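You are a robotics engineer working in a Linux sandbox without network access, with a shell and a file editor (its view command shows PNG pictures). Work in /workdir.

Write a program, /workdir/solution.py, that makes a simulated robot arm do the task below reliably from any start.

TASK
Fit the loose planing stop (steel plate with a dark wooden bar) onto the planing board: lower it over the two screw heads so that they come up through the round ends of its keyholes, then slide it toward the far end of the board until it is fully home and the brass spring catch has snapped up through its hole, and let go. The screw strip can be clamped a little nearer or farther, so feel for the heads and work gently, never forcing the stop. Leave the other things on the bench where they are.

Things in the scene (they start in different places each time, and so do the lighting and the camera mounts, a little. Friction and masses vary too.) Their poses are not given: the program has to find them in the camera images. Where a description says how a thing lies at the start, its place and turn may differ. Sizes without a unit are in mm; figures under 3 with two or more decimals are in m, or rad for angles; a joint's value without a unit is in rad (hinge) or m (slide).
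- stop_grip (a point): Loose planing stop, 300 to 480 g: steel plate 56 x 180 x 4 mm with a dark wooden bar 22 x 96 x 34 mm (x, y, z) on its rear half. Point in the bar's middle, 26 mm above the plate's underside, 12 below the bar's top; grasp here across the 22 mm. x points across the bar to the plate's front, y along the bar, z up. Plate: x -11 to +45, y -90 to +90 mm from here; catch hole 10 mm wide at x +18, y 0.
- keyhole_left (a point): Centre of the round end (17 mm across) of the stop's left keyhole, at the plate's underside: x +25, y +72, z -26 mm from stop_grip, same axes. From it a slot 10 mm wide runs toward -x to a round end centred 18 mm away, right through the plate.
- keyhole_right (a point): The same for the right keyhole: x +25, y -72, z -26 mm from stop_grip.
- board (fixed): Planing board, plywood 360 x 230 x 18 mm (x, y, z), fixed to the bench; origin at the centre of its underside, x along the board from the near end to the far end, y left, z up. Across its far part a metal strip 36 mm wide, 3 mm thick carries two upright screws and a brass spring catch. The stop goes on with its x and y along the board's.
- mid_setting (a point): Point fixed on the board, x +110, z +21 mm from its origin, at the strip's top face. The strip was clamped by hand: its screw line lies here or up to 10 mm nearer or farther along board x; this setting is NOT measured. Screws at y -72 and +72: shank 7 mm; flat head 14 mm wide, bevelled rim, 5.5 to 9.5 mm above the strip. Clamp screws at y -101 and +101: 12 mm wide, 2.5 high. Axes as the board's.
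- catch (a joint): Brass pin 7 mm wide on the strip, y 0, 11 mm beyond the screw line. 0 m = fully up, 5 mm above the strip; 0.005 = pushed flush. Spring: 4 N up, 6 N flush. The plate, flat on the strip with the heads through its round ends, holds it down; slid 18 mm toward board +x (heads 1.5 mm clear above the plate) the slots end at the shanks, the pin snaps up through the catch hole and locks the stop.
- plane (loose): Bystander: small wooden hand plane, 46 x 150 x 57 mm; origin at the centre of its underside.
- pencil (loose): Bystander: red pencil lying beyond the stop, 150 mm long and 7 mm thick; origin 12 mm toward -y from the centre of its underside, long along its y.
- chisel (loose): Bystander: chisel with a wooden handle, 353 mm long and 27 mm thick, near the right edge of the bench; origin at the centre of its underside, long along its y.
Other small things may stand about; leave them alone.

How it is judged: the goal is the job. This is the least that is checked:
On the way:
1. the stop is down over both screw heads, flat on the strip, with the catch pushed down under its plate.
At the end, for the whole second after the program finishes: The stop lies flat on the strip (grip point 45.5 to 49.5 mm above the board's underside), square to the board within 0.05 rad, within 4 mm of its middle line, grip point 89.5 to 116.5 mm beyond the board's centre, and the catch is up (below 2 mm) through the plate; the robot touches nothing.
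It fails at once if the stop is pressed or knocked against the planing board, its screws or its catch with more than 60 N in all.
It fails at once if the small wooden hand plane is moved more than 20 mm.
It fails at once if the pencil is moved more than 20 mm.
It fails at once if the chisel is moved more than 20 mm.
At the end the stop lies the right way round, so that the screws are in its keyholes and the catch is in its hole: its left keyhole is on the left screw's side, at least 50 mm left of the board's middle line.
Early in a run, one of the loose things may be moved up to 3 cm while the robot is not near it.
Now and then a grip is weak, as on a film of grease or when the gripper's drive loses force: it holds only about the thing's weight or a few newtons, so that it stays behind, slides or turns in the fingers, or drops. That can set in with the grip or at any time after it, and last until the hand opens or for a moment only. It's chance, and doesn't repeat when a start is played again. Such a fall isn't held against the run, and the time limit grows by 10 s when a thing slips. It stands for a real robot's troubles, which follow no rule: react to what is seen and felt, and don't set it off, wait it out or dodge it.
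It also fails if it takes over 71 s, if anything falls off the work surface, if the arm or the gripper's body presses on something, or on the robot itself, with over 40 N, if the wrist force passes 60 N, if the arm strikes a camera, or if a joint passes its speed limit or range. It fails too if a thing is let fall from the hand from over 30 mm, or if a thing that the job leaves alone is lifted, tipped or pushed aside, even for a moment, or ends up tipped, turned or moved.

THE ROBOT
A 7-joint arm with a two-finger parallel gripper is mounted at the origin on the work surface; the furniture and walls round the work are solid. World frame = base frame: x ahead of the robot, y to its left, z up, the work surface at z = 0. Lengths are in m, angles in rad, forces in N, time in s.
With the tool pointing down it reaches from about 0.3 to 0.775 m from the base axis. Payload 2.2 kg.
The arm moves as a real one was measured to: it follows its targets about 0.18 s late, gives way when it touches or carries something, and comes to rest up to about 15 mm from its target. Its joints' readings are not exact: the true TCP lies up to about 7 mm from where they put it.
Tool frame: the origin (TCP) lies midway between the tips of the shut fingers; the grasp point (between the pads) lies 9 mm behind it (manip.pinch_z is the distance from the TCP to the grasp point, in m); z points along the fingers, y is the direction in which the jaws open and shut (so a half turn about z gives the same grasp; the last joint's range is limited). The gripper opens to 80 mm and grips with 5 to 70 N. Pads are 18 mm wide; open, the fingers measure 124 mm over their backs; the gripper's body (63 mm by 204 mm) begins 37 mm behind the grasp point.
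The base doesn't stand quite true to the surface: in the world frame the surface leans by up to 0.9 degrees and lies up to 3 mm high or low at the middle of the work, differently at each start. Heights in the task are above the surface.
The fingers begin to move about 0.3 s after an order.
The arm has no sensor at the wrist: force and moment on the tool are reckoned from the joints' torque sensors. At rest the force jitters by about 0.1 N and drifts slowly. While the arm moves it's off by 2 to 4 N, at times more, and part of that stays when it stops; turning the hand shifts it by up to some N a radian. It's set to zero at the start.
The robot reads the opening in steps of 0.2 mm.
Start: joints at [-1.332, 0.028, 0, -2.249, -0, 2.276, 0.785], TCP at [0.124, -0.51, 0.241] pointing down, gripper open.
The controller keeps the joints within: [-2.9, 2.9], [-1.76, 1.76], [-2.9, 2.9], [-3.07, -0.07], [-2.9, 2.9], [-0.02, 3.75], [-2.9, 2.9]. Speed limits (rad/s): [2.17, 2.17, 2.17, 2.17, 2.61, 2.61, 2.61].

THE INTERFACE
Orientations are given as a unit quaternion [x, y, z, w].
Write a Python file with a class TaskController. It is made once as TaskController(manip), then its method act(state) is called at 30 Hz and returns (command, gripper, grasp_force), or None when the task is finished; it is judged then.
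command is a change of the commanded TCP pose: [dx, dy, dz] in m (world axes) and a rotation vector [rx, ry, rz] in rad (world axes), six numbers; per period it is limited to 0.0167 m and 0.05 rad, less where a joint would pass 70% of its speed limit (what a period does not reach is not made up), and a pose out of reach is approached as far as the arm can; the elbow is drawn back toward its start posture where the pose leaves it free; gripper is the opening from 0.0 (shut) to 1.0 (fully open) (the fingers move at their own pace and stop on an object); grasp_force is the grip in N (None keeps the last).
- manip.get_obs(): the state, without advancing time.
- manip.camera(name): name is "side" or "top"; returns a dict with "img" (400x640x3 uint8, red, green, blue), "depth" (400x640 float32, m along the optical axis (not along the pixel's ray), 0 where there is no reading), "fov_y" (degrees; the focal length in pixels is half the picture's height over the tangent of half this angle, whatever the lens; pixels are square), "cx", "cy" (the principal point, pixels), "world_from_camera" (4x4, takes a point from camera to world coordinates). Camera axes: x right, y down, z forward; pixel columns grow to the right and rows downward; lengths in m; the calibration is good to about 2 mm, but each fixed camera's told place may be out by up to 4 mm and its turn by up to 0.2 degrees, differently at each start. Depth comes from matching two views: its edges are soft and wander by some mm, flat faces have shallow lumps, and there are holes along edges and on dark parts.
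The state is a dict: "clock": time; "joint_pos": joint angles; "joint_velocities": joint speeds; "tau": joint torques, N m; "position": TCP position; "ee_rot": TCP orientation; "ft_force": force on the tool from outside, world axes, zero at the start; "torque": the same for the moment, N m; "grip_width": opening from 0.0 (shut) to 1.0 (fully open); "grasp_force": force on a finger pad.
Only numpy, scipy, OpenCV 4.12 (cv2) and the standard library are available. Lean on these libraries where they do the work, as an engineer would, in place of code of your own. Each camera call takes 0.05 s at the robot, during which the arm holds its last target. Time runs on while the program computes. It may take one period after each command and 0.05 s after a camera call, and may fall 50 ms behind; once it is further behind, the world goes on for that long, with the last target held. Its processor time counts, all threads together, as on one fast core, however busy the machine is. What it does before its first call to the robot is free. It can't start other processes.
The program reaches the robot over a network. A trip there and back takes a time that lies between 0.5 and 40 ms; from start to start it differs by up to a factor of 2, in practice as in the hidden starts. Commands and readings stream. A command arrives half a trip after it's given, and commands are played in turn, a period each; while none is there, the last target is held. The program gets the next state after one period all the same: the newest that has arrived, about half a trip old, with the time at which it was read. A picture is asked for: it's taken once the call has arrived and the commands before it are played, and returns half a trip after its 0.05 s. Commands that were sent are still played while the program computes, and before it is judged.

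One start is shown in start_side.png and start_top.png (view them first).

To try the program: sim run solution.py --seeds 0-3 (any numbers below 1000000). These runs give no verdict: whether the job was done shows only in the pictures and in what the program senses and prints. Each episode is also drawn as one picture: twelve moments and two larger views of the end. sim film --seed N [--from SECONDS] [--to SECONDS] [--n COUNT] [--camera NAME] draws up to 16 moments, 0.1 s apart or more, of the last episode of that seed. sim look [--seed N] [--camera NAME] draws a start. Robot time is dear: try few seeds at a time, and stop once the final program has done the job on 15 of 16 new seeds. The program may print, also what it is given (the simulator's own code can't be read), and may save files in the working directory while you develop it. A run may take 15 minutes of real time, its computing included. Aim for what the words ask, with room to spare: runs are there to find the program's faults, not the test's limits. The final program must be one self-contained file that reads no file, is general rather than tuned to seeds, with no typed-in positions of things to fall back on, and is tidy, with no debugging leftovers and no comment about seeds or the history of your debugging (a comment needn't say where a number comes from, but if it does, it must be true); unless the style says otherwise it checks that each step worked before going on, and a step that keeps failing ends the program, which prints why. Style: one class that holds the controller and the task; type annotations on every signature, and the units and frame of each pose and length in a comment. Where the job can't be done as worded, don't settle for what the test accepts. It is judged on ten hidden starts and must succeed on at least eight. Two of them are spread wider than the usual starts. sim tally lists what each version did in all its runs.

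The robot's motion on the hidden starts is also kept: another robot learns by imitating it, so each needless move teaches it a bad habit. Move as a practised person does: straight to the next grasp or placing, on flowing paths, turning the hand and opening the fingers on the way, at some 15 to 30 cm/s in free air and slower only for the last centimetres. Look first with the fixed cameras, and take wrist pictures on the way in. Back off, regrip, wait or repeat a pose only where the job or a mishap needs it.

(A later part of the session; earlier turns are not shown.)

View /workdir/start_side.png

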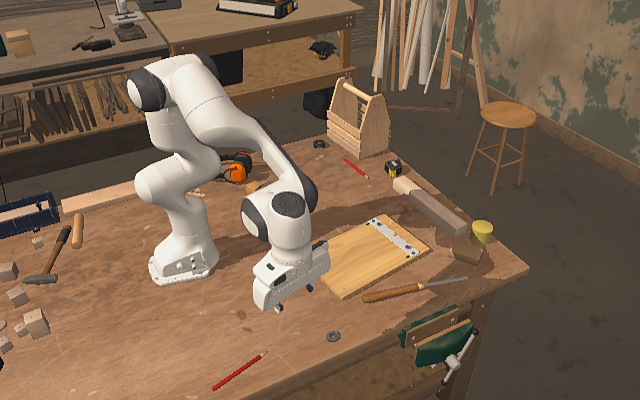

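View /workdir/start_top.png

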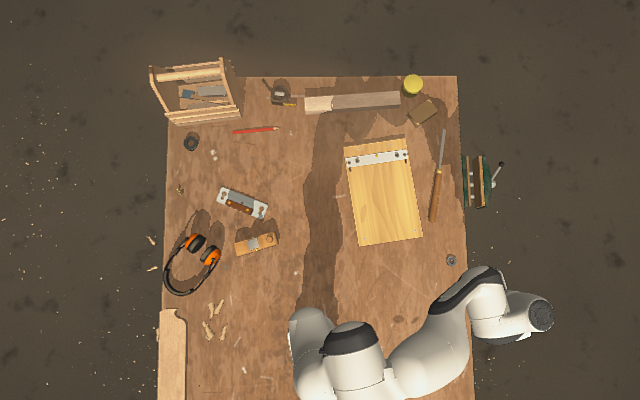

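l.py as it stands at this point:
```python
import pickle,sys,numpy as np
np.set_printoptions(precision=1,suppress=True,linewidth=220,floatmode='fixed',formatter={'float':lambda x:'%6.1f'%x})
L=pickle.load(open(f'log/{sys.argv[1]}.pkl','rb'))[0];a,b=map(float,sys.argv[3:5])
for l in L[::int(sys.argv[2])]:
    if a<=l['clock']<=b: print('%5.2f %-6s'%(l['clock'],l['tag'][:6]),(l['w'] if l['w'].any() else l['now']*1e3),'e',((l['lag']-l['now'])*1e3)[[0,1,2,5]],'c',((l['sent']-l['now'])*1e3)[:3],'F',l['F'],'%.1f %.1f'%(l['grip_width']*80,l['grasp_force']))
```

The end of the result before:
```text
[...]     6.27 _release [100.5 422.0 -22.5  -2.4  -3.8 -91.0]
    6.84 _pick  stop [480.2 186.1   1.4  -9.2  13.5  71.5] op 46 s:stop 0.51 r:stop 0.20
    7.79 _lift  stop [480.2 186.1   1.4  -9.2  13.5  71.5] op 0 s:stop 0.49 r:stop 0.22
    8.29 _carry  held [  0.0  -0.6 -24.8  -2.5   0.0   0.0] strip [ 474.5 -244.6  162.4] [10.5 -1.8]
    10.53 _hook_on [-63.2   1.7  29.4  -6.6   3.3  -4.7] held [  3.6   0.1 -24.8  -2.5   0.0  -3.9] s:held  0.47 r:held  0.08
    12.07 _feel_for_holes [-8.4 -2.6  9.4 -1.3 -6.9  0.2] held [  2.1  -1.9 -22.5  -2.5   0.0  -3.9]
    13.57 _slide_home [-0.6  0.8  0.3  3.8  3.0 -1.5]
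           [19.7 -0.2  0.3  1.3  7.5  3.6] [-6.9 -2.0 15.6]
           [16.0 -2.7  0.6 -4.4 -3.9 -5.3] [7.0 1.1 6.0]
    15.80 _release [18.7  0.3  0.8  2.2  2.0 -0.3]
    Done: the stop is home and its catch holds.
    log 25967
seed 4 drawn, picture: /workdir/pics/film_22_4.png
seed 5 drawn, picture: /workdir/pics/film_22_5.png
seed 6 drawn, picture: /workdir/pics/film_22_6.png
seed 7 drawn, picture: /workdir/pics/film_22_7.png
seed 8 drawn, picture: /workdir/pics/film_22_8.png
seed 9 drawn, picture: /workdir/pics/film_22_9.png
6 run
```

```bash
cd /workdir; python3 l.py 25471 2 7.5 12; echo; python3 l.py 24820 3 8 17; echo;  python3 l.py 25967 2 5.2 8
```

```text
 7.55 _carry [ -40.4   79.6   32.3   -0.2   16.6   -3.3] e [  -4.7   -0.5    9.4    2.8] c [ -23.1  -54.4    6.2] F [  -1.0    1.2   -4.1] 21.6 60.0
 7.62 _carry [ -48.4   64.9   30.9    0.5   16.3   -3.0] e [  -4.2   -1.1    9.1    2.6] c [ -19.1  -51.1    5.8] F [  -1.6    0.7   -3.2] 21.6 60.0
 7.68 _carry [ -55.8   50.9   29.5    0.8   16.2   -2.7] e [  -3.4   -1.3    8.8    2.4] c [ -12.6  -45.7    5.3] F [  -1.5   -0.0   -5.2] 21.6 60.0
 7.75 _carry [ -62.3   37.6   28.1    0.9   16.3   -2.4] e [  -2.5   -1.0    8.4    2.1] c [   1.2  -37.5    4.5] F [   0.2    0.1   -5.8] 21.6 60.0
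 7.82 _carry [ -67.6   25.3   26.9    0.9   16.0   -2.2] e [  -1.7   -0.3    8.0    1.9] c [  10.6  -25.3    4.4] F [   0.8   -0.0   -3.4] 21.6 60.0
 7.88 _carry [ -70.9   14.5   26.5    0.9   15.1   -2.0] e [  -1.0   -0.0    6.5    1.9] c [  17.1  -13.0    2.1] F [   0.5   -0.6   -6.0] 21.6 60.0
 7.95 _carry [ -72.3    6.3   27.0    0.3   12.4   -2.0] e [   0.8   -0.5    4.0    1.9] c [  22.9   -3.9   -0.3] F [   0.1   -0.6   -4.3] 21.6 60.0
 8.11 _hook_ [ -72.4    3.2   28.3   -1.9    4.8  -12.2] e [   7.7    1.6   -0.1   -0.8] c [  24.7    5.7   -2.3] F [  -2.5   -0.9   -3.5] 21.6 60.0
 8.18 _hook_ [ -68.6    2.9   27.8   -2.4    2.3  -10.8] e [   7.7    2.0    0.0   -2.3] c [  26.9    7.4   -1.5] F [  -0.1   -0.7   -4.6] 21.6 60.0
 8.24 _hook_ [ -65.0    2.9   26.9   -2.6    0.8   -8.6] e [   4.5    1.4    1.0   -4.5] c [  27.0    6.5   -0.0] F [   0.1    1.1   -5.7] 21.6 60.0
 8.31 _hook_ [ -60.3    3.5   25.9   -3.0   -1.3   -4.8] e [   2.3    0.4    1.9   -8.2] c [  30.2    5.5    0.4] F [  -2.2   -0.5   -3.6] 21.6 60.0
 8.38 _hook_ [ -55.2    4.3   25.2   -3.1   -3.1   -0.7] e [   3.7   -0.3    2.2  -11.4] c [  34.1    4.1    0.1] F [  -0.8    0.7   -5.5] 21.6 60.0
 8.44 _hook_ [ -50.2    4.8   24.9   -2.8   -3.7    2.3] e [   5.4   -0.8    2.1  -13.0] c [  36.5    3.3   -1.3] F [  -1.9    1.1   -4.3] 21.6 60.0
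 8.51 _hook_ [ -44.5    4.6   24.8   -2.6   -3.4    4.6] e [   6.3   -0.9    1.5  -13.6] c [  35.5    3.2   -3.5] F [  -2.2    0.6   -4.9] 21.6 60.0
 8.57 _hook_ [ -37.6    3.7   24.9   -2.7   -3.6    6.7] e [   6.0   -0.6    0.5  -13.7] c [  31.4    3.5   -6.1] F [  -2.5   -1.6   -6.0] 21.6 60.0
 8.64 _hook_ [ -30.3    2.6   24.6   -3.0   -4.6    8.5] e [   5.2   -0.2   -0.4  -13.5] c [  26.2    3.8   -8.0] F [  -0.5    0.7   -4.0] 21.6 60.0
 8.71 _hook_ [ -23.8    1.8   23.4   -3.0   -5.3   10.2] e [   4.3   -0.0   -0.8  -13.3] c [  20.9    3.6   -8.4] F [  -0.3    1.2   -3.8] 21.6 60.0
 8.78 _hook_ [ -18.8    1.3   21.2   -2.7   -5.0   11.8] e [   3.5   -0.1   -0.4  -13.5] c [  16.7    3.1   -7.0] F [  -2.2    0.7   -4.4] 21.6 60.0
 8.84 _hook_ [ -15.2    1.1   18.3   -2.1   -3.6   13.1] e [   3.0   -0.2    0.6  -13.9] c [  13.4    2.6   -6.0] F [  -0.2    1.5    0.5] 21.6 60.0
 8.91 _hook_ [ -12.9    1.1   15.2   -1.5   -1.8   14.0] e [   2.6   -0.3    1.7  -14.2] c [  11.4    2.2   -4.9] F [   0.7    1.6   -0.8] 21.6 60.0
 8.97 _hook_ [ -11.5    1.0   12.4   -0.7    0.5   14.2] e [   2.3   -0.3    2.7  -14.2] c [  10.3    2.1   -4.1] F [   2.4   -0.0   -0.1] 21.6 60.0
 9.04 _hook_ [ -10.8    0.8   10.0    0.1    2.8   13.8] e [   1.8   -0.2    9.8  -13.8] c [   9.5    2.2   -3.7] F [   2.5   -1.2   -1.7] 21.6 60.0
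 9.11 _hook_ [  -9.8    0.5    9.4    0.4    2.4   13.1] e [   0.7   -0.1    7.3  -13.1] c [   7.5    2.3   -4.0] F [   1.9   -1.1    1.9] 21.6 60.0
 9.18 _hook_ [  -8.8    0.3    9.5    0.5    1.3   12.2] e [  -0.2   -0.1    4.3  -12.2] c [   6.7    2.4   -5.6] F [   1.1   -1.3    3.4] 21.6 60.0
 9.24 _hook_ [  -8.4    0.2    9.4    0.8    0.9   11.5] e [  -0.6   -0.0    1.8  -11.4] c [   6.3    2.4   -6.7] F [   0.4   -1.3    3.7] 21.6 60.0
 9.31 _hook_ [  -8.4    0.2    9.4    1.0    0.8   10.9] e [  -0.6   -0.0   -0.1  -10.9] c [   6.3    2.3   -7.6] F [  -0.3   -0.7    4.0] 21.6 60.0
 9.38 _hook_ [  -8.4    0.2    9.4    1.1    0.8   10.6] e [  -0.6   -0.0    0.2  -10.6] c [   6.2    2.3   -8.3] F [  -0.3   -0.6    4.9] 21.6 60.0
 9.44 _feel_ [  -8.5    0.0    9.5    1.3    0.8   10.3] e [  -0.7   -0.0    0.1  -10.2] c [   6.3    2.4   -8.9] F [  -0.9   -0.1    5.2] 21.6 60.0
 9.51 _feel_ [  -8.4    0.0    9.5    1.5    0.7    9.7] e [  -0.7   -0.0    0.1   -9.7] c [   7.0    2.6   -9.3] F [  -1.4    0.0    5.5] 21.6 60.0
 9.57 _feel_ [  -8.4   -0.0    9.4    1.7    0.3    8.9] e [  -0.7   -0.0    0.1   -8.8] c [   7.5    2.8   -9.8] F [  -1.3    0.6    5.1] 21.6 60.0
 9.64 _feel_ [  -8.2   -0.1    9.4    1.8   -0.3    7.6] e [  -0.9   -0.1    0.1   -7.6] c [   7.9    2.9  -10.2] F [  -1.9    0.5    5.8] 21.6 60.0
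 9.71 _feel_ [  -7.8   -0.1    9.4    1.8   -0.8    6.1] e [  -0.4    0.1    0.2   -6.1] c [   9.1    3.4  -10.4] F [  -1.2   -0.4    7.0] 21.6 60.0
 9.78 _feel_ [  -7.3   -0.2    9.4    1.7   -1.3    4.6] e [  -0.0    0.3    0.1   -4.6] c [   9.6    3.7  -10.4] F [  -0.8   -0.6    7.4] 21.6 60.0
 9.84 _feel_ [  -6.6   -0.3    9.3    1.5   -2.0    3.4] e [   0.0    0.4    0.1   -3.4] c [   9.7    3.8  -10.2] F [  -1.2   -0.4    7.8] 21.6 60.0
 9.91 _feel_ [  -5.6   -0.4    9.3    1.3   -2.9    2.4] e [   0.0    0.5    0.1   -2.4] c [   9.5    4.0  -10.0] F [  -0.8   -0.6    7.3] 21.6 60.0
 9.97 _feel_ [  -4.5   -0.5    9.2    1.0   -3.8    1.6] e [  -0.1    0.5    0.2   -1.6] c [   9.2    4.1   -9.9] F [  -1.8   -0.2    6.8] 21.6 60.0
10.04 _feel_ [  -3.5   -0.5    8.9    0.8   -4.5    1.1] e [  -0.2    0.5    0.5   -1.1] c [   9.0    4.2  -10.1] F [  -1.5   -0.9    3.7] 21.6 60.0
10.11 _feel_ [  -2.2   -0.4    8.2    0.7   -4.8    1.4] e [  -0.6    0.4    1.2   -1.4] c [   8.2    4.0  -10.1] F [  -1.5   -0.1    2.9] 21.6 60.0
10.18 _feel_ [  -1.2   -0.3    6.5    1.1   -3.5    0.3] e [  -0.4   -0.2    1.0   -0.3] c [  -1.3   -0.5  -10.3] F [   0.6   -0.9    2.9] 21.6 60.0
10.24 _feel_ [  -0.5   -0.3    4.2    1.6   -1.4   -2.0] e [  -1.1   -0.2    3.3    2.1] c [  -2.5   -0.4  -10.1] F [   0.0   -0.4    4.9] 21.6 60.0
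10.31 _feel_ [  -0.4   -0.4    2.9    1.9   -0.5   -2.5] e [  -1.2   -0.2    4.6    2.5] c [  -2.3   -0.5  -10.8] F [   1.5   -0.5    5.4] 21.6 60.0
10.38 _feel_ [  -0.4   -0.4    2.3    1.9   -0.7   -2.6] e [  -1.2   -0.2    5.2    2.6] c [  -2.6   -0.5  -12.2] F [   0.8   -0.4    6.4] 21.6 60.0
10.44 _feel_ [  -0.5   -0.3    1.9    1.9   -0.9   -2.6] e [  -1.2   -0.2    3.4    2.6] c [  -2.8   -0.6  -13.8] F [   0.7   -0.0    6.7] 21.6 60.0
10.51 _feel_ [  -0.5   -0.3    1.3    1.8   -1.2   -2.6] e [  -1.1   -0.3    2.1    2.6] c [  -3.0   -0.7  -15.1] F [   1.1    0.0    7.2] 21.6 60.0
10.57 _feel_ [  -0.5   -0.3    0.4    1.7   -1.6   -2.6] e [  -1.1   -0.3    2.1    2.6] c [  -3.1   -0.8  -15.9] F [   0.9    0.0    6.9] 21.6 60.0
10.64 _feel_ [  -0.7   -0.3   -0.8    1.7   -1.8   -2.5] e [  -0.9   -0.3    2.9    2.6] c [  -3.0   -0.8  -15.9] F [  -1.4    0.5   13.7] 21.6 60.0
10.71 _feel_ [  -0.5   -0.3   -1.0    1.5   -2.5   -2.5] e [  -1.0   -0.3    2.7    2.6] c [  -3.7   -0.9  -15.5] F [  -0.7   -0.5   12.0] 21.6 60.0
10.78 _slide [  -0.5   -0.3   -1.1    1.5   -2.7   -2.5] e [   0.0    0.0    0.0    2.6] c [   1.6    0.3  -15.7] F [  -0.7   -0.4   12.6] 21.6 60.0
10.84 _slide [  -0.5   -0.3   -1.1    1.4   -2.7   -2.5] e [  -0.0    0.0   -0.0    2.6] c [   5.6    1.2  -15.8] F [  -0.8   -0.4   12.7] 21.6 60.0
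10.91 _slide [  -0.5   -0.3   -1.1    1.4   -2.7   -2.5] e [  -0.0    0.0   -0.0    2.6] c [   7.6    2.1  -15.9] F [  -0.8   -0.5   12.6] 21.6 60.0
10.97 _slide [  -0.4   -0.3   -1.0    1.4   -2.9   -2.5] e [  -0.1    0.0   -0.0    2.6] c [   9.3    2.9  -16.1] F [  -1.1   -0.3   12.2] 21.6 60.0
11.04 _slide [   0.2   -0.5   -1.0    1.2   -3.5   -2.5] e [   0.9    0.4   -0.0    2.6] c [  12.3    4.1  -16.3] F [  -1.8    0.4   12.6] 21.6 60.0
11.11 _slide [   1.5   -0.8   -1.0    0.9   -4.8   -2.5] e [   1.6    0.8    0.0    2.5] c [  13.2    4.9  -16.7] F [  -1.5    0.8   10.2] 21.6 60.0
11.18 _slide [   3.3   -1.1   -1.0    0.4   -6.8   -2.1] e [   1.8    1.1    0.1    2.2] c [  13.2    5.5  -17.8] F [  -2.6    1.6    9.0] 21.6 60.0
11.24 _slide [   5.9   -1.4   -1.0   -0.3   -9.2   -1.4] e [   1.3    1.3    0.1    1.4] c [  12.3    5.8  -18.7] F [  -2.1    0.8    8.9] 21.6 60.0
11.31 _slide [   8.4   -1.5   -1.0   -0.6  -10.4   -0.7] e [   0.7    1.3    0.2    0.7] c [  11.7    5.9  -19.5] F [  -2.7    0.0   11.1] 21.6 60.0
11.38 _slide [  10.8   -1.4   -1.2   -0.6  -10.0   -0.4] e [   0.4    1.2    0.4    0.4] c [  11.4    5.9  -19.8] F [  -1.4   -0.9   10.3] 21.6 60.0
11.44 _slide [  12.9   -1.3   -1.5   -0.3   -8.9   -0.3] e [   0.2    1.1    0.6    0.3] c [  11.3    5.9  -20.3] F [  -3.5    0.3   11.0] 21.6 60.0
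11.51 _slide [  15.4   -1.3   -1.8   -0.3   -8.9   -0.2] e [  -0.2    0.9    0.8    0.2] c [  10.2    5.8  -20.7] F [  -1.1   -1.0   10.8] 21.6 60.0
11.57 _slide [  18.3   -1.1   -2.1   -0.5   -9.7   -0.1] e [  -1.0    0.6    1.1    0.2] c [   9.2    5.4  -21.0] F [  -1.0   -2.8   11.2] 21.6 60.0
11.64 _slide [  19.5   -0.8   -3.1    0.4   -6.1   -1.0] e [  -0.2    0.4    1.9    1.1] c [  11.3    5.3  -20.5] F [  -1.8   -2.0   11.8] 21.6 60.0
11.71 _slide [  19.8   -0.6   -3.7    1.6   -1.4   -2.9] e [   1.3    0.5    2.0    2.9] c [  14.0    5.7  -19.1] F [  -3.5   -1.8   11.5] 21.6 60.0
11.78 _slide [  19.9   -0.6   -3.7    2.7    2.7   -4.4] e [   3.0    0.8    1.7    4.4] c [  16.9    6.3  -18.7] F [  -7.0   -2.3   15.7] 21.6 60.0
11.84 _slide [  20.0   -0.6   -3.7    3.6    6.4   -5.1] e [  -0.1   -0.0   -0.1    5.1] c [  -5.0   -0.8  -16.5] F [  -8.4   -2.2   15.5] 21.6 60.0
11.91 _slide [  20.1   -0.6   -3.6    4.6   10.2   -5.4] e [  -0.2   -0.0   -0.2    5.4] c [  -9.2   -2.2  -14.1] F [  -9.8   -3.0   15.6] 21.6 60.0
11.97 _slide [  19.8   -0.6   -3.7    4.9   11.7   -5.5] e [  -0.1    0.0   -0.1    5.5] c [ -11.7   -3.3  -11.9] F [  -4.7   -2.3   13.8] 21.6 60.0

 8.00 _carry [-140.7  122.1   69.5   -5.7   -0.3  -81.6] e [   2.1   -2.2    0.0   13.7] c [  27.9  -61.0  -13.4] F [   0.4    0.7   -5.4] 21.6 60.0
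 8.10 _carry [-130.6   99.1   64.9   -6.6   -2.3  -68.3] e [   2.5   -2.5    0.2   13.5] c [  29.6  -60.1  -14.5] F [  -1.5    2.2   -4.6] 21.6 60.0
 8.20 _carry [-120.1   76.5   60.1   -7.8   -4.9  -55.2] e [   2.7   -2.7    0.2   13.3] c [  30.2  -56.0  -15.7] F [  -1.0    0.3   -4.7] 21.6 60.0
 8.30 _carry [-109.4   54.6   54.8   -8.7   -4.6  -42.7] e [   3.1   -3.4   -0.1   13.3] c [  31.1  -48.7  -17.0] F [   0.4    0.6   -3.5] 21.6 60.0
 8.40 _carry [ -99.0   34.5   48.9   -9.8   -3.0  -31.7] e [   3.5   -2.9   -0.4   13.3] c [  31.9  -36.4  -17.1] F [   1.0    1.8   -3.7] 21.6 60.0
 8.50 _carry [ -88.8   17.4   42.6  -11.5   -2.2  -22.4] e [   3.6   -1.4   -0.2   12.8] c [  32.3  -21.5  -14.6] F [   0.6   -0.7   -2.3] 21.6 60.0
 8.60 _carry [ -79.2    5.3   35.9  -13.1   -0.8  -15.6] e [   4.0   -0.3    0.2   12.1] c [  31.5   -9.5   -9.1] F [  -1.1   -1.4   -2.0] 21.6 60.0
 8.79 _hook_ [ -69.6    4.5   25.7  -11.6    1.0  -10.8] e [   2.8   -0.4    2.8    7.5] c [  20.7   -3.4    2.6] F [  -1.7   -0.4   -2.9] 21.6 60.0
 8.89 _hook_ [ -63.4    6.1   23.5  -10.2    0.6   -6.7] e [   0.6   -1.7    4.4    3.4] c [  21.9   -6.8    5.1] F [  -0.0   -1.2   -4.2] 21.6 60.0
 8.99 _hook_ [ -58.5    6.9   23.9   -8.9    0.8   -4.2] e [  -2.1   -2.0    3.9    1.0] c [  27.9   -9.3    2.5] F [  -1.0    0.2   -4.2] 21.6 60.0
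 9.09 _hook_ [ -52.3    6.3   25.7   -8.0    0.5   -3.3] e [   1.3   -2.4    1.4    0.4] c [  34.0  -10.4   -2.4] F [   0.2    1.4   -3.0] 21.6 60.0
 9.19 _hook_ [ -44.0    5.2   27.0   -6.6   -0.5   -2.6] e [   3.0   -2.3   -0.8    0.3] c [  34.1  -10.3   -6.7] F [   1.1   -0.1   -3.1] 21.6 60.0
 9.29 _hook_ [ -33.6    4.3   26.5   -5.1   -1.0   -1.0] e [   2.4   -2.3   -1.5   -0.6] c [  28.6   -9.5   -8.4] F [  -0.6   -0.1   -2.2] 21.6 60.0
 9.39 _hook_ [ -24.0    3.4   23.7   -4.0   -1.0    0.7] e [   2.2   -2.4   -0.8   -1.6] c [  22.6   -8.4   -7.5] F [  -1.1    0.4   -3.4] 21.6 60.0
 9.49 _hook_ [ -16.8    2.5   19.5   -3.0   -0.5    1.8] e [   1.5   -2.3    0.8   -2.1] c [  16.4   -6.8   -4.4] F [  -0.6   -1.2   -2.7] 21.6 60.0
 9.59 _hook_ [ -11.7    1.7   15.5   -2.0    0.1    2.0] e [   0.5   -1.7    2.1   -2.1] c [  10.9   -5.3   -3.3] F [  -0.3    0.7    0.7] 21.6 60.0
 9.69 _hook_ [  -8.7    1.1   12.4   -1.1   -0.2    1.8] e [  -0.6   -1.0    2.4   -1.8] c [   7.4   -4.3   -2.9] F [   0.6    1.3    2.9] 21.6 60.0
 9.79 _hook_ [  -6.4    0.4   12.6   -1.2   -3.5    1.3] e [  -2.5   -0.1    4.2   -1.3] c [   3.5   -2.9   -4.9] F [   1.7    1.3    1.9] 21.6 60.0
 9.89 _hook_ [  -6.1    0.3   12.2    0.1   -3.9    0.8] e [  -2.8    0.0    1.1   -0.8] c [   2.9   -3.2   -6.5] F [  -0.3    1.6    3.6] 21.6 60.0
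 9.99 _hook_ [  -6.1    0.4   12.2    1.0   -4.0    0.5] e [  -2.8    0.0    0.2   -0.4] c [   1.9   -3.1   -8.0] F [   0.2    1.4    3.7] 21.6 60.0
10.09 _hook_ [  -6.1    0.4   12.1    1.8   -4.1    0.1] e [  -2.8    0.0    0.2   -0.1] c [   1.0   -3.1   -9.3] F [   0.7    1.4    4.0] 21.6 60.0
10.19 _hook_ [  -6.1    0.4   12.0    2.4   -4.1   -0.1] e [  -2.8   -0.0    0.2    0.1] c [   0.1   -3.1  -10.6] F [   1.0    1.4    4.4] 21.6 60.0
10.29 _hook_ [  -6.1    0.4   12.0    3.0   -4.1   -0.3] e [  -2.8   -0.0    0.2    0.4] c [  -0.9   -3.2  -11.6] F [   1.4    1.4    4.8] 21.6 60.0
10.39 _feel_ [  -4.9    3.1    9.5    3.4   -4.0   -0.5] e [  -2.7   -0.1    0.2    0.5] c [  -1.5   -4.0  -12.3] F [   1.7    1.3    5.5] 21.6 60.0
10.49 _feel_ [  -5.0    3.1    9.4    3.7   -4.0   -0.6] e [  -2.7   -0.1    0.2    0.6] c [  -2.3   -5.3  -12.9] F [   1.6    2.1    5.7] 21.6 60.0
10.59 _feel_ [  -5.0    3.1    9.4    4.5   -4.2   -1.0] e [  -2.5   -0.3    0.1    1.1] c [  -2.4   -6.5  -13.4] F [   1.7    2.3    6.0] 21.6 60.0
10.69 _feel_ [  -5.0    3.1    9.4    5.5   -4.3   -1.4] e [  -2.3   -1.6    0.1    1.4] c [  -1.8   -7.9  -13.6] F [   2.0    2.7    6.8] 21.6 60.0
10.79 _feel_ [  -5.1    2.6    9.4    5.4   -4.3   -1.3] e [  -2.0   -2.2    0.0    1.3] c [  -0.8   -7.9  -13.4] F [   1.1    2.8    7.9] 21.6 60.0
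10.89 _feel_ [  -5.2    1.5    9.4    4.9   -4.3   -1.6] e [  -0.4   -1.3    0.0    1.6] c [   2.0   -6.8  -12.9] F [   0.9    2.0    8.0] 21.6 60.0
10.99 _feel_ [  -4.9    0.5    9.3    4.5   -4.2   -1.7] e [   0.8   -0.5    0.1    1.7] c [   3.8   -6.0  -12.4] F [   0.3    2.4    7.5] 21.6 60.0
11.09 _feel_ [  -4.5    0.0    9.3    4.6   -1.6   -1.0] e [   1.8   -0.1    0.0    1.0] c [   5.6   -5.6  -12.2] F [   0.1    2.1    7.0] 21.6 60.0
11.19 _feel_ [  -3.8   -0.4    9.3    4.7    1.3   -0.3] e [   2.5    0.2   -0.1    0.3] c [   7.1   -5.0  -12.6] F [   0.1    0.9    5.8] 21.6 60.0
11.29 _feel_ [  -2.3   -0.9    8.8    4.9    1.6   -0.1] e [   2.4    0.8    0.4    0.1] c [   7.3   -4.0  -13.1] F [   2.5    0.9    2.5] 21.6 60.0
11.39 _feel_ [  -1.0   -0.2    5.1    7.1    4.1    0.7] e [  -0.1   -0.3    1.9   -0.8] c [  -0.3   -1.0  -12.1] F [   0.6    1.2   -0.5] 21.6 60.0
11.49 _feel_ [  -0.6    0.1    0.7    7.9    7.4    1.6] e [  -0.7   -0.5    6.2   -1.6] c [  -1.6   -1.1  -10.4] F [  -1.5    0.5   10.1] 21.6 60.1
11.59 _slide [  -0.4   -0.1    1.3    7.6    6.6    1.7] e [   0.0    0.0    0.0   -1.7] c [   1.7   -0.2  -12.7] F [  -0.5    1.5    8.3] 21.6 60.0
11.69 _slide [  -0.3   -0.1    1.3    8.1    6.5    1.5] e [  -0.0   -0.0    0.0   -1.6] c [   6.6   -1.1  -14.8] F [  -0.5    0.9    8.5] 21.6 60.0
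11.79 _slide [  -0.2    0.0    1.3    8.2    6.2    1.9] e [  -0.2   -0.1   -0.0   -2.0] c [   9.1   -2.1  -17.0] F [  -2.2    0.1    8.1] 21.6 60.0
11.89 _slide [   1.2    0.3    1.2    8.4    4.6    2.6] e [   1.1   -0.5    0.1   -2.6] c [  12.4   -3.6  -19.1] F [  -2.7    0.3    8.3] 21.6 60.0
11.99 _slide [   3.1    0.2    0.8    7.1    2.9    4.8] e [   2.2   -0.5    0.5   -4.8] c [  14.6   -3.8  -20.1] F [  -6.1    2.4   13.6] 21.6 60.0
12.09 _slide [   3.7    0.1    0.7    5.4    7.2    8.8] e [   4.4   -0.7    0.5   -8.9] c [  19.2   -4.3  -20.1] F [  -7.6    2.0   12.7] 21.6 60.1
12.19 _slide [   4.5    0.1    0.7    4.5   12.9   12.2] e [   6.5   -0.8    0.1  -12.2] c [  23.2   -4.7  -20.2] F [ -10.2    2.7   13.3] 21.6 60.1
12.29 _slide [   5.2    0.0    0.7    3.8   19.5   15.5] e [   8.5   -0.9   -0.2  -15.6] c [  26.2   -5.1  -19.8] F [ -14.3    1.4   14.9] 21.6 60.2
12.39 _slide [   5.9   -0.0    0.7    3.2   25.8   18.7] e [  10.6   -1.1   -0.3  -18.8] c [  29.0   -5.6  -19.2] F [ -16.0    2.3   14.6] 21.6 60.3
12.49 _slide [   6.5   -0.2    0.7    2.7   30.2   21.1] e [  12.8   -1.2   -0.3  -21.2] c [  32.2   -6.0  -18.9] F [ -13.0    2.7   11.0] 21.6 60.2
12.59 _slide [   7.6   -0.3    0.7    3.4   32.0   24.5] e [  14.6   -1.2   -0.1  -24.5] c [  34.5   -6.4  -17.9] F [ -20.0    2.4   16.7] 21.6 60.6
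12.69 _slide [  11.5    0.3    0.1    4.0   27.1   26.2] e [  13.9   -1.6    0.6  -26.3] c [  31.9   -6.8  -18.3] F [  -4.4    1.2    6.2] 21.6 60.0
12.79 _slide [  19.8    0.3   -1.1    3.4   14.7   20.3] e [   8.8   -1.1    2.1  -20.3] c [  25.3   -6.3  -18.6] F [ -12.8    4.3   12.6] 21.6 59.8
12.89 _slide [  19.9    0.3   -1.0    5.7   22.6   17.0] e [   0.0    0.0    0.0  -17.1] c [  10.3   -2.7  -17.6] F [ -16.5    5.1   16.0] 21.6 60.0
12.99 _slide [  19.9    0.3   -0.9    7.0   24.5   16.1] e [  -0.1    0.1   -0.1  -16.2] c [  -9.1    2.1  -13.7] F [ -17.6    5.8   16.7] 21.6 59.9
13.09 _slide [  19.7    0.3   -1.1    8.3   21.6   15.3] e [   0.2    0.0    0.1  -15.3] c [ -13.0    3.4   -9.5] F [ -13.6    5.4   16.7] 21.6 59.9
13.19 _slide [  19.7    0.4   -1.1    7.6    9.5   14.5] e [  -3.4    0.4    0.4  -14.6] c [ -20.1    4.4   -6.1] F [  -9.5    3.4   12.4] 21.6 59.9
13.29 _slide [  19.7    0.4   -1.1    5.9   -3.1   14.0] e [  -8.1    1.0    0.5  -14.0] c [ -24.0    4.8   -4.1] F [  -4.2    1.0    8.8] 21.6 59.8
13.39 _slide [  19.7    0.4   -1.1    3.9  -14.8   13.8] e [ -11.2    1.3    0.5  -13.7] c [ -22.7    5.0   -3.7] F [  -0.4   -0.3    6.4] 21.6 59.8
13.49 _slide [  19.6    0.4   -0.8    2.5  -21.1   13.7] e [ -13.1    1.6    0.1  -13.6] c [ -23.7    5.5   -4.8] F [   0.3   -0.5    4.3] 21.6 59.8
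13.59 _slide [  19.6    0.4   -0.8    2.5  -21.3   13.7] e [ -13.1    1.6   -0.1  -13.6] c [ -25.0    6.0   -6.0] F [   0.7   -0.6    4.4] 21.6 59.8
13.69 _slide [  19.5    0.4   -0.9    2.5  -21.1   13.7] e [ -13.0    1.5    0.1  -13.6] c [ -26.4    6.4   -6.9] F [   0.9   -1.0    5.0] 21.6 59.8
13.79 _slide [  19.4    0.4   -1.0    2.6  -21.0   13.7] e [ -13.0    1.5    0.1  -13.6] c [ -27.7    6.9   -7.7] F [   1.6   -1.0    5.3] 21.6 59.8
13.89 _slide [  19.3    0.4   -1.0    2.6  -20.8   13.7] e [ -12.8    1.5    0.1  -13.6] c [ -29.0    7.4   -8.3] F [   2.0   -1.3    6.1] 21.6 59.8
13.99 _slide [  19.0    0.5   -1.0    2.7  -20.3   13.7] e [ -12.6    1.4    0.1  -13.6] c [ -30.1    7.7   -8.3] F [   2.0   -1.8    7.9] 21.6 59.8
14.09 _slide [  18.6    0.6   -1.1    2.8  -19.7   13.7] e [ -12.1    1.2    0.1  -13.6] c [ -31.1    7.9   -7.9] F [   1.9   -2.0    7.8] 21.6 59.8
14.19 _slide [  17.8    0.7   -1.1    3.0  -18.6   13.7] e [ -11.5    1.0    0.1  -13.6] c [ -31.8    7.9   -7.6] F [   1.7   -1.2    8.1] 21.6 59.8
14.29 _slide [  16.9    0.9   -1.2    3.4  -17.1   13.6] e [ -10.6    0.7    0.0  -13.5] c [ -32.3    7.7   -7.2] F [   2.8   -1.0    7.0] 21.6 59.8
14.39 _slide [  16.1    1.1   -1.2    3.7  -15.5   13.6] e [  -9.9    0.5    0.0  -13.5] c [ -32.9    7.7   -7.8] F [   4.3   -1.5    4.8] 21.6 59.8
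14.49 _slide [  16.1    1.1   -1.2    3.7  -15.4   13.6] e [   0.0    0.0    0.0  -13.5] c [ -17.3    4.3   -8.9] F [   4.5   -1.7    4.9] 21.6 59.8
14.59 _slide [  16.0    1.1   -1.2    3.7  -15.0   13.7] e [   0.1   -0.0    0.0  -13.7] c [   6.8   -0.5  -11.6] F [   5.2   -1.4    4.8] 21.6 59.8
14.69 _slide [  16.3    1.1   -0.9    4.7   -8.5   14.4] e [  -0.4    0.1   -0.4  -14.4] c [   8.6   -0.5  -15.1] F [  -0.5   -2.3    3.8] 21.6 59.9
14.79 _slide [  17.0    1.1   -1.0    8.7   11.1   14.1] e [   0.9    0.2   -0.6  -14.2] c [  12.0   -0.4  -17.9] F [  -2.2   -1.1    8.0] 21.6 59.9
14.89 _slide [  19.5    1.0   -1.2   10.2   17.3   13.0] e [   1.3    0.6   -0.3  -13.1] c [  12.9   -0.1  -18.8] F [ -10.8    3.1   20.5] 21.6 60.0
14.99 _slide [  19.5    1.0   -1.1   11.5   24.1   12.4] e [   4.1    0.5   -0.2  -12.4] c [  17.4   -0.2  -18.0] F [ -10.0    0.8   14.7] 21.6 60.0
15.09 _slide [  19.6    1.0   -1.0   12.3   29.5   12.1] e [  -0.2    0.0   -0.1  -12.2] c [  -7.4    1.0  -14.8] F [ -13.0    2.0   14.4] 21.6 59.9
15.19 _slide [  19.4    0.9   -1.1   12.9   32.4   11.9] e [  -0.1    0.1   -0.1  -12.0] c [ -12.3    2.5  -11.6] F [ -10.9    2.0   14.5] 21.6 59.9
15.29 _slide [  19.4    0.9   -1.1   12.2   29.3   11.9] e [  -2.0    0.3    0.0  -12.0] c [ -18.8    3.6   -8.0] F [  -8.9    2.0   13.6] 21.6 59.9
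15.39 _slide [  19.3    0.8   -1.1   10.2   20.7   11.8] e [  -7.3    0.8    0.2  -11.9] c [ -24.3    4.4   -6.0] F [  -4.1    1.8    8.7] 21.6 59.9
15.49 _slide [  19.2    0.7   -1.2    7.4    8.5   11.8] e [ -10.7    1.1    0.5  -11.8] c [ -23.1    4.6   -5.2] F [  -0.5    0.7    7.1] 21.6 59.9
15.59 _slide [  18.7    0.7   -1.3    5.1   -1.2   11.7] e [ -12.7    1.2    0.6  -11.7] c [ -23.5    4.8   -5.2] F [   1.6    0.2    5.8] 21.6 59.9
15.69 _slide [  17.7    0.8   -1.3    4.8   -2.4   11.6] e [ -12.2    1.0    0.4  -11.6] c [ -23.8    4.5   -5.5] F [   1.4   -1.1    6.2] 21.6 59.9
15.79 _slide [  16.8    1.0   -1.3    4.9   -2.0   11.6] e [ -11.3    0.7    0.1  -11.5] c [ -24.3    4.4   -6.0] F [   1.7   -0.1    6.3] 21.6 59.9
15.89 _slide [  16.1    1.1   -1.4    4.5   -3.6   11.5] e [ -10.6    0.5    0.0  -11.5] c [ -25.0    4.4   -6.2] F [   2.5    0.3    5.7] 21.6 59.9
15.99 _slide [  16.1    1.1   -1.4    3.8   -6.7   11.5] e [ -10.5    0.5    0.2  -11.4] c [ -26.3    4.6   -6.4] F [   3.1    0.4    6.5] 21.6 59.9
16.09 _slide [  16.1    1.1   -1.4    3.5   -7.7   11.5] e [ -10.4    0.5    0.1  -11.4] c [ -27.7    4.7   -6.7] F [   3.9    0.1    6.2] 21.6 59.9
16.19 _slide [  16.0    1.1   -1.4    3.5   -8.0   11.5] e [ -10.3    0.5    0.1  -11.4] c [ -29.0    4.9   -7.2] F [   4.7   -0.4    5.8] 21.6 59.9
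16.29 _slide [  16.0    1.1   -1.4    3.3   -8.6   11.4] e [ -10.3    0.5    0.0  -11.4] c [ -30.3    5.0   -7.8] F [   5.7   -0.3    5.6] 21.6 59.9
16.39 _slide [  15.9    1.1   -1.4    3.2   -9.1   11.4] e [ -10.2    0.4    0.0  -11.4] c [ -31.7    5.2   -8.4] F [   6.6   -0.9    5.4] 21.6 59.9
16.49 _slide [  15.9    1.1   -1.5    3.1   -9.4   11.4] e [   0.0   -0.0    0.0  -11.4] c [  -0.5   -0.2   -8.9] F [   7.6   -1.3    5.6] 21.6 59.9
16.59 _slide [  15.9    1.1   -1.4    3.1   -9.7   11.5] e [  -0.0   -0.0   -0.0  -11.4] c [   8.3   -3.4   -9.5] F [   7.3   -1.4    5.5] 21.6 59.9
16.69 _slide [  16.3    1.2   -1.3    4.6   -3.4   11.6] e [   0.1   -0.1   -0.3  -11.6] c [  10.7   -4.1  -10.7] F [  -0.2    0.3    6.1] 21.6 59.9
16.79 _relea [ 650.9 -218.9   47.1   17.2    9.3 -114.9] e [  -0.3    0.1   -0.1   -0.1] c [  -1.0    0.2   -0.4] F [  -1.9   -1.8    7.8] 21.6 59.9
16.89 _relea [ 652.4 -219.4   47.3   18.6   13.0 -114.8] e [  -1.8    0.5   -0.4   -0.3] c [  -3.7    1.0   -0.9] F [  -1.2   -1.7    6.7] 21.6 59.9
16.99 _relea [ 652.3 -219.4   47.5   18.6   13.3 -114.7] e [  -1.8    0.5   -0.6   -0.4] c [  -3.8    1.1   -1.2] F [  -1.1   -1.1    6.1] 21.6 59.9

 5.23 _pick  [  99.9  420.5    4.2  -10.2   -3.1  -75.5] e [  -0.7    0.9   -0.1  -11.2] c [   4.5    2.7   -3.1] F [  -1.4   -0.1    0.3] 36.4 0.0
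 5.30 _pick  [  99.9  420.6    4.1  -10.8   -3.2  -77.4] e [  -0.8    0.8   -0.0   -9.3] c [   4.5    2.6   -3.0] F [  -1.8   -0.7    0.4] 29.6 0.0
 5.37 _pick  [  99.9  420.8    4.0  -11.1   -3.1  -79.6] e [  -0.7    0.6    0.1   -7.1] c [   4.5    2.4   -2.9] F [  -1.4   -0.8    0.6] 23.0 0.3
 5.43 _lift  [ 100.4  421.5  -20.9   -0.4   -4.8  -81.9] e [  -1.0    0.3    0.1   -4.8] c [   3.3    2.1    2.2] F [   0.7   -0.7    0.2] 21.6 59.8
 5.50 _lift  [ 100.5  421.6  -20.9   -0.4   -5.2  -84.5] e [  -1.1    0.1    0.2   -2.2] c [   3.1    1.9    8.0] F [   0.5   -2.2    0.2] 21.6 59.8
 5.57 _lift  [ 100.6  421.9  -20.8    2.9   -4.4  -91.2] e [  -1.2   -0.4    0.0    4.5] c [   2.7    1.0   14.9] F [   0.6   -0.8   -1.1] 21.6 59.8
 5.63 _recov [ 101.1  422.0  -20.3    6.0   -4.4  -94.5] e [  -0.3   -0.1   -0.3    1.4] c [  -0.8   -0.2   -4.5] F [  -0.6    0.8   -1.0] 21.8 20.6
 5.70 _recov [ 101.6  422.1  -19.5    8.4   -5.1  -94.4] e [  -0.8   -0.1   -1.1    1.4] c [  -1.7   -0.3   -7.9] F [   0.4    0.9   -2.8] 21.8 17.7
 5.77 _recov [ 101.7  421.5  -19.7    5.2   -5.8  -93.8] e [  -0.9    0.4   -0.9    0.7] c [  -1.7    1.0   -6.7] F [   1.9    0.8    0.3] 21.8 17.6
 5.83 _recov [ 101.6  421.4  -20.1    1.1   -6.4  -91.4] e [  -0.8    0.4   -1.2   -0.4] c [  -1.7    0.7   -7.7] F [   1.2   -0.3   -0.1] 21.8 17.5
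 5.90 _recov [ 101.6  421.7  -20.3   -1.6   -7.0  -89.2] e [  -0.6    0.2   -2.8    1.2] c [  -1.6    0.2   -9.3] F [   0.8   -0.8   -1.2] 21.8 17.5
 5.97 _recov [ 101.4  421.8  -20.4   -2.8   -6.9  -89.3] e [  -0.5    0.0   -3.3    2.7] c [  -1.5    0.2   -8.9] F [   0.4    0.8   -0.8] 21.8 17.5
 6.03 _recov [ 101.2  421.7  -20.8   -3.6   -6.3  -90.0] e [  -0.3    0.1   -3.0    3.4] c [  -1.2    0.3   -8.9] F [   1.0    1.5    0.4] 21.8 17.5
 6.10 _recov [ 101.0  421.7  -21.4   -4.1   -5.7  -90.9] e [  -0.1    0.1   -2.5    4.3] c [  -0.9    0.3   -8.6] F [   1.2    1.0    1.1] 21.8 17.5
 6.17 _recov [ 100.8  421.9  -21.9   -3.6   -5.1  -91.4] e [   0.2   -0.0   -2.0    4.8] c [  -0.5    0.1   -8.4] F [   1.0    0.6    0.5] 21.8 17.5
 6.23 _recov [ 100.6  422.0  -22.3   -2.7   -4.2  -91.2] e [   0.3   -0.1   -1.6    4.7] c [  -0.2    0.1   -8.2] F [   2.4    0.2   -0.1] 21.8 17.5
 6.30 _relea [ 480.4  185.9   24.6  -21.5    9.0   71.8] e [   0.1    0.0    0.1   -0.3] c [   0.2    0.1    0.4] F [   1.5   -0.5   -0.2] 21.8 17.5
 6.37 _relea [ 480.4  185.8   24.4  -21.1    9.7   72.1] e [   0.1    0.1    0.3   -0.5] c [   0.2    0.3    0.7] F [   1.2   -0.4   -1.0] 21.8 17.5
 6.43 _relea [ 480.4  185.8   24.3  -21.6    9.4   70.3] e [   0.1    0.1    0.4    1.3] c [   0.2    0.2    0.9] F [   1.4   -0.7   -0.7] 21.8 17.5
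 6.50 _relea [ 480.3  185.9   24.2  -21.9    9.6   69.0] e [   0.2    0.0    0.5    2.6] c [   0.4   -0.0    1.1] F [   2.5   -0.5   -0.1] 21.8 17.5
 6.57 _relea [ 480.3  186.0   24.2  -21.9    9.9   68.9] e [   0.2   -0.1    0.6    2.7] c [   0.4   -0.1    1.3] F [   1.9   -0.3   -0.1] 21.8 17.5
 6.63 _relea [ 480.3  186.0   24.1  -21.7   10.3   69.1] e [   0.2   -0.1    0.6    2.5] c [   0.6   -0.2    1.6] F [   1.6    0.1   -1.6] 23.3 0.0
 6.70 _relea [ 480.2  186.1   24.1  -21.6   10.6   69.2] e [   0.3   -0.2    0.7    2.4] c [   0.8   -0.4    1.8] F [   1.8   -0.2   -2.2] 28.6 0.0
 6.77 _pick  [ 480.0  186.2   23.8  -22.3   11.3   70.4] e [   0.1   -0.0    0.2   -0.9] c [   0.6   -0.0    1.9] F [  -0.4   -0.4   -0.3] 34.9 0.0
 6.99 _pick  [ 480.0  186.2   23.8  -22.5   11.4   70.7] e [   0.1   -0.0    0.2   -1.2] c [   1.2    0.2    4.4] F [  -1.1   -0.4   -0.2] 45.8 0.0
 7.06 _pick  [  99.9  422.4  -23.5   -2.1   -0.7  -93.2] e [   0.2   -0.1    0.2    0.1] c [   1.4    0.2    4.8] F [  -1.1   -0.4    0.1] 46.1 0.0
 7.12 _pick  [  99.9  422.4  -23.5    0.1    0.1  -94.3] e [   0.1   -0.0    0.2    1.2] c [   1.4    0.3    4.8] F [  -0.5   -0.6   -0.5] 46.1 0.0
 7.19 _pick  [ 100.0  422.4  -23.5    2.8    0.9  -94.0] e [   0.3    0.1    1.5    2.0] c [   1.7    0.5    6.8] F [   0.2   -0.8   -0.4] 46.1 0.0
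 7.26 _pick  [ 100.0  422.5  -23.4    4.4    1.2  -93.2] e [   0.4    0.1    2.4    2.1] c [   1.6    0.5    7.0] F [  -0.5    0.1   -1.2] 46.1 0.0
 7.33 _pick  [ 100.3  422.5  -23.0    6.2    1.1  -92.5] e [   0.2    0.1    2.1    1.5] c [   1.1    0.4    6.2] F [  -0.4    0.1   -0.8] 50.0 0.0
 7.39 _pick  [ 100.7  422.6  -22.4    8.7    0.6  -92.1] e [  -0.2    0.1    1.4    1.1] c [   0.8    0.3    4.9] F [  -0.9   -0.6   -0.1] 54.3 0.0
 7.46 _pick  [ 101.1  422.6  -21.7   10.1   -0.2  -91.9] e [  -0.6   -0.0    0.8    0.9] c [   0.4    0.2    4.2] F [  -0.7    0.7   -0.3] 51.6 0.0
 7.53 _pick  [ 101.3  422.7  -21.3   10.8   -0.6  -91.8] e [  -0.8   -0.0    0.4    0.8] c [   0.2    0.2    3.9] F [  -1.2    0.5    0.0] 45.8 0.0
 7.59 _pick  [ 101.3  422.7  -21.3   11.4   -0.5  -91.7] e [  -0.8   -0.1    0.4    0.8] c [   0.2    0.2    3.8] F [  -1.3    0.2    0.1] 39.5 0.0
 7.66 _pick  [ 101.3  422.9  -21.3   12.1   -0.3  -91.7] e [  -0.7   -0.2    0.4    0.8] c [   0.2    0.0    3.8] F [  -1.4    0.2   -0.2] 33.0 0.0
 7.72 _pick  [ 101.2  423.1  -21.3   12.8   -0.1  -91.7] e [  -0.7   -0.4    0.4    0.8] c [   0.3   -0.2    3.9] F [  -0.8    0.8    0.4] 26.4 0.0
 7.79 _lift  [ 101.2  421.9  -21.0    0.1    0.8  -91.8] e [  -0.8   -0.6    0.3    0.9] c [  -1.4   -1.7    4.9] F [   0.2   -0.0   -1.7] 21.6 59.6
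 7.86 _lift  [ 101.2  421.9  -21.0    0.2    0.8  -91.8] e [  -0.8   -0.6    0.2    0.8] c [  -0.4   -0.9    7.9] F [  -0.0   -0.4   -2.0] 21.6 59.7
 7.92 _lift  [ 101.2  421.9  -21.0   -0.4    0.9  -91.3] e [  -0.8   -0.6    0.3    0.4] c [  -0.6   -0.9   14.0] F [  -0.2   -0.2   -0.3] 21.6 59.7
 7.99 _lift  [ 101.3  421.9  -20.9   -1.0    0.6  -91.2] e [  -0.8   -0.6    0.2    0.2] c [  -0.8   -1.1   22.4] F [  -0.0   -0.3   -2.6] 21.6 59.7
```

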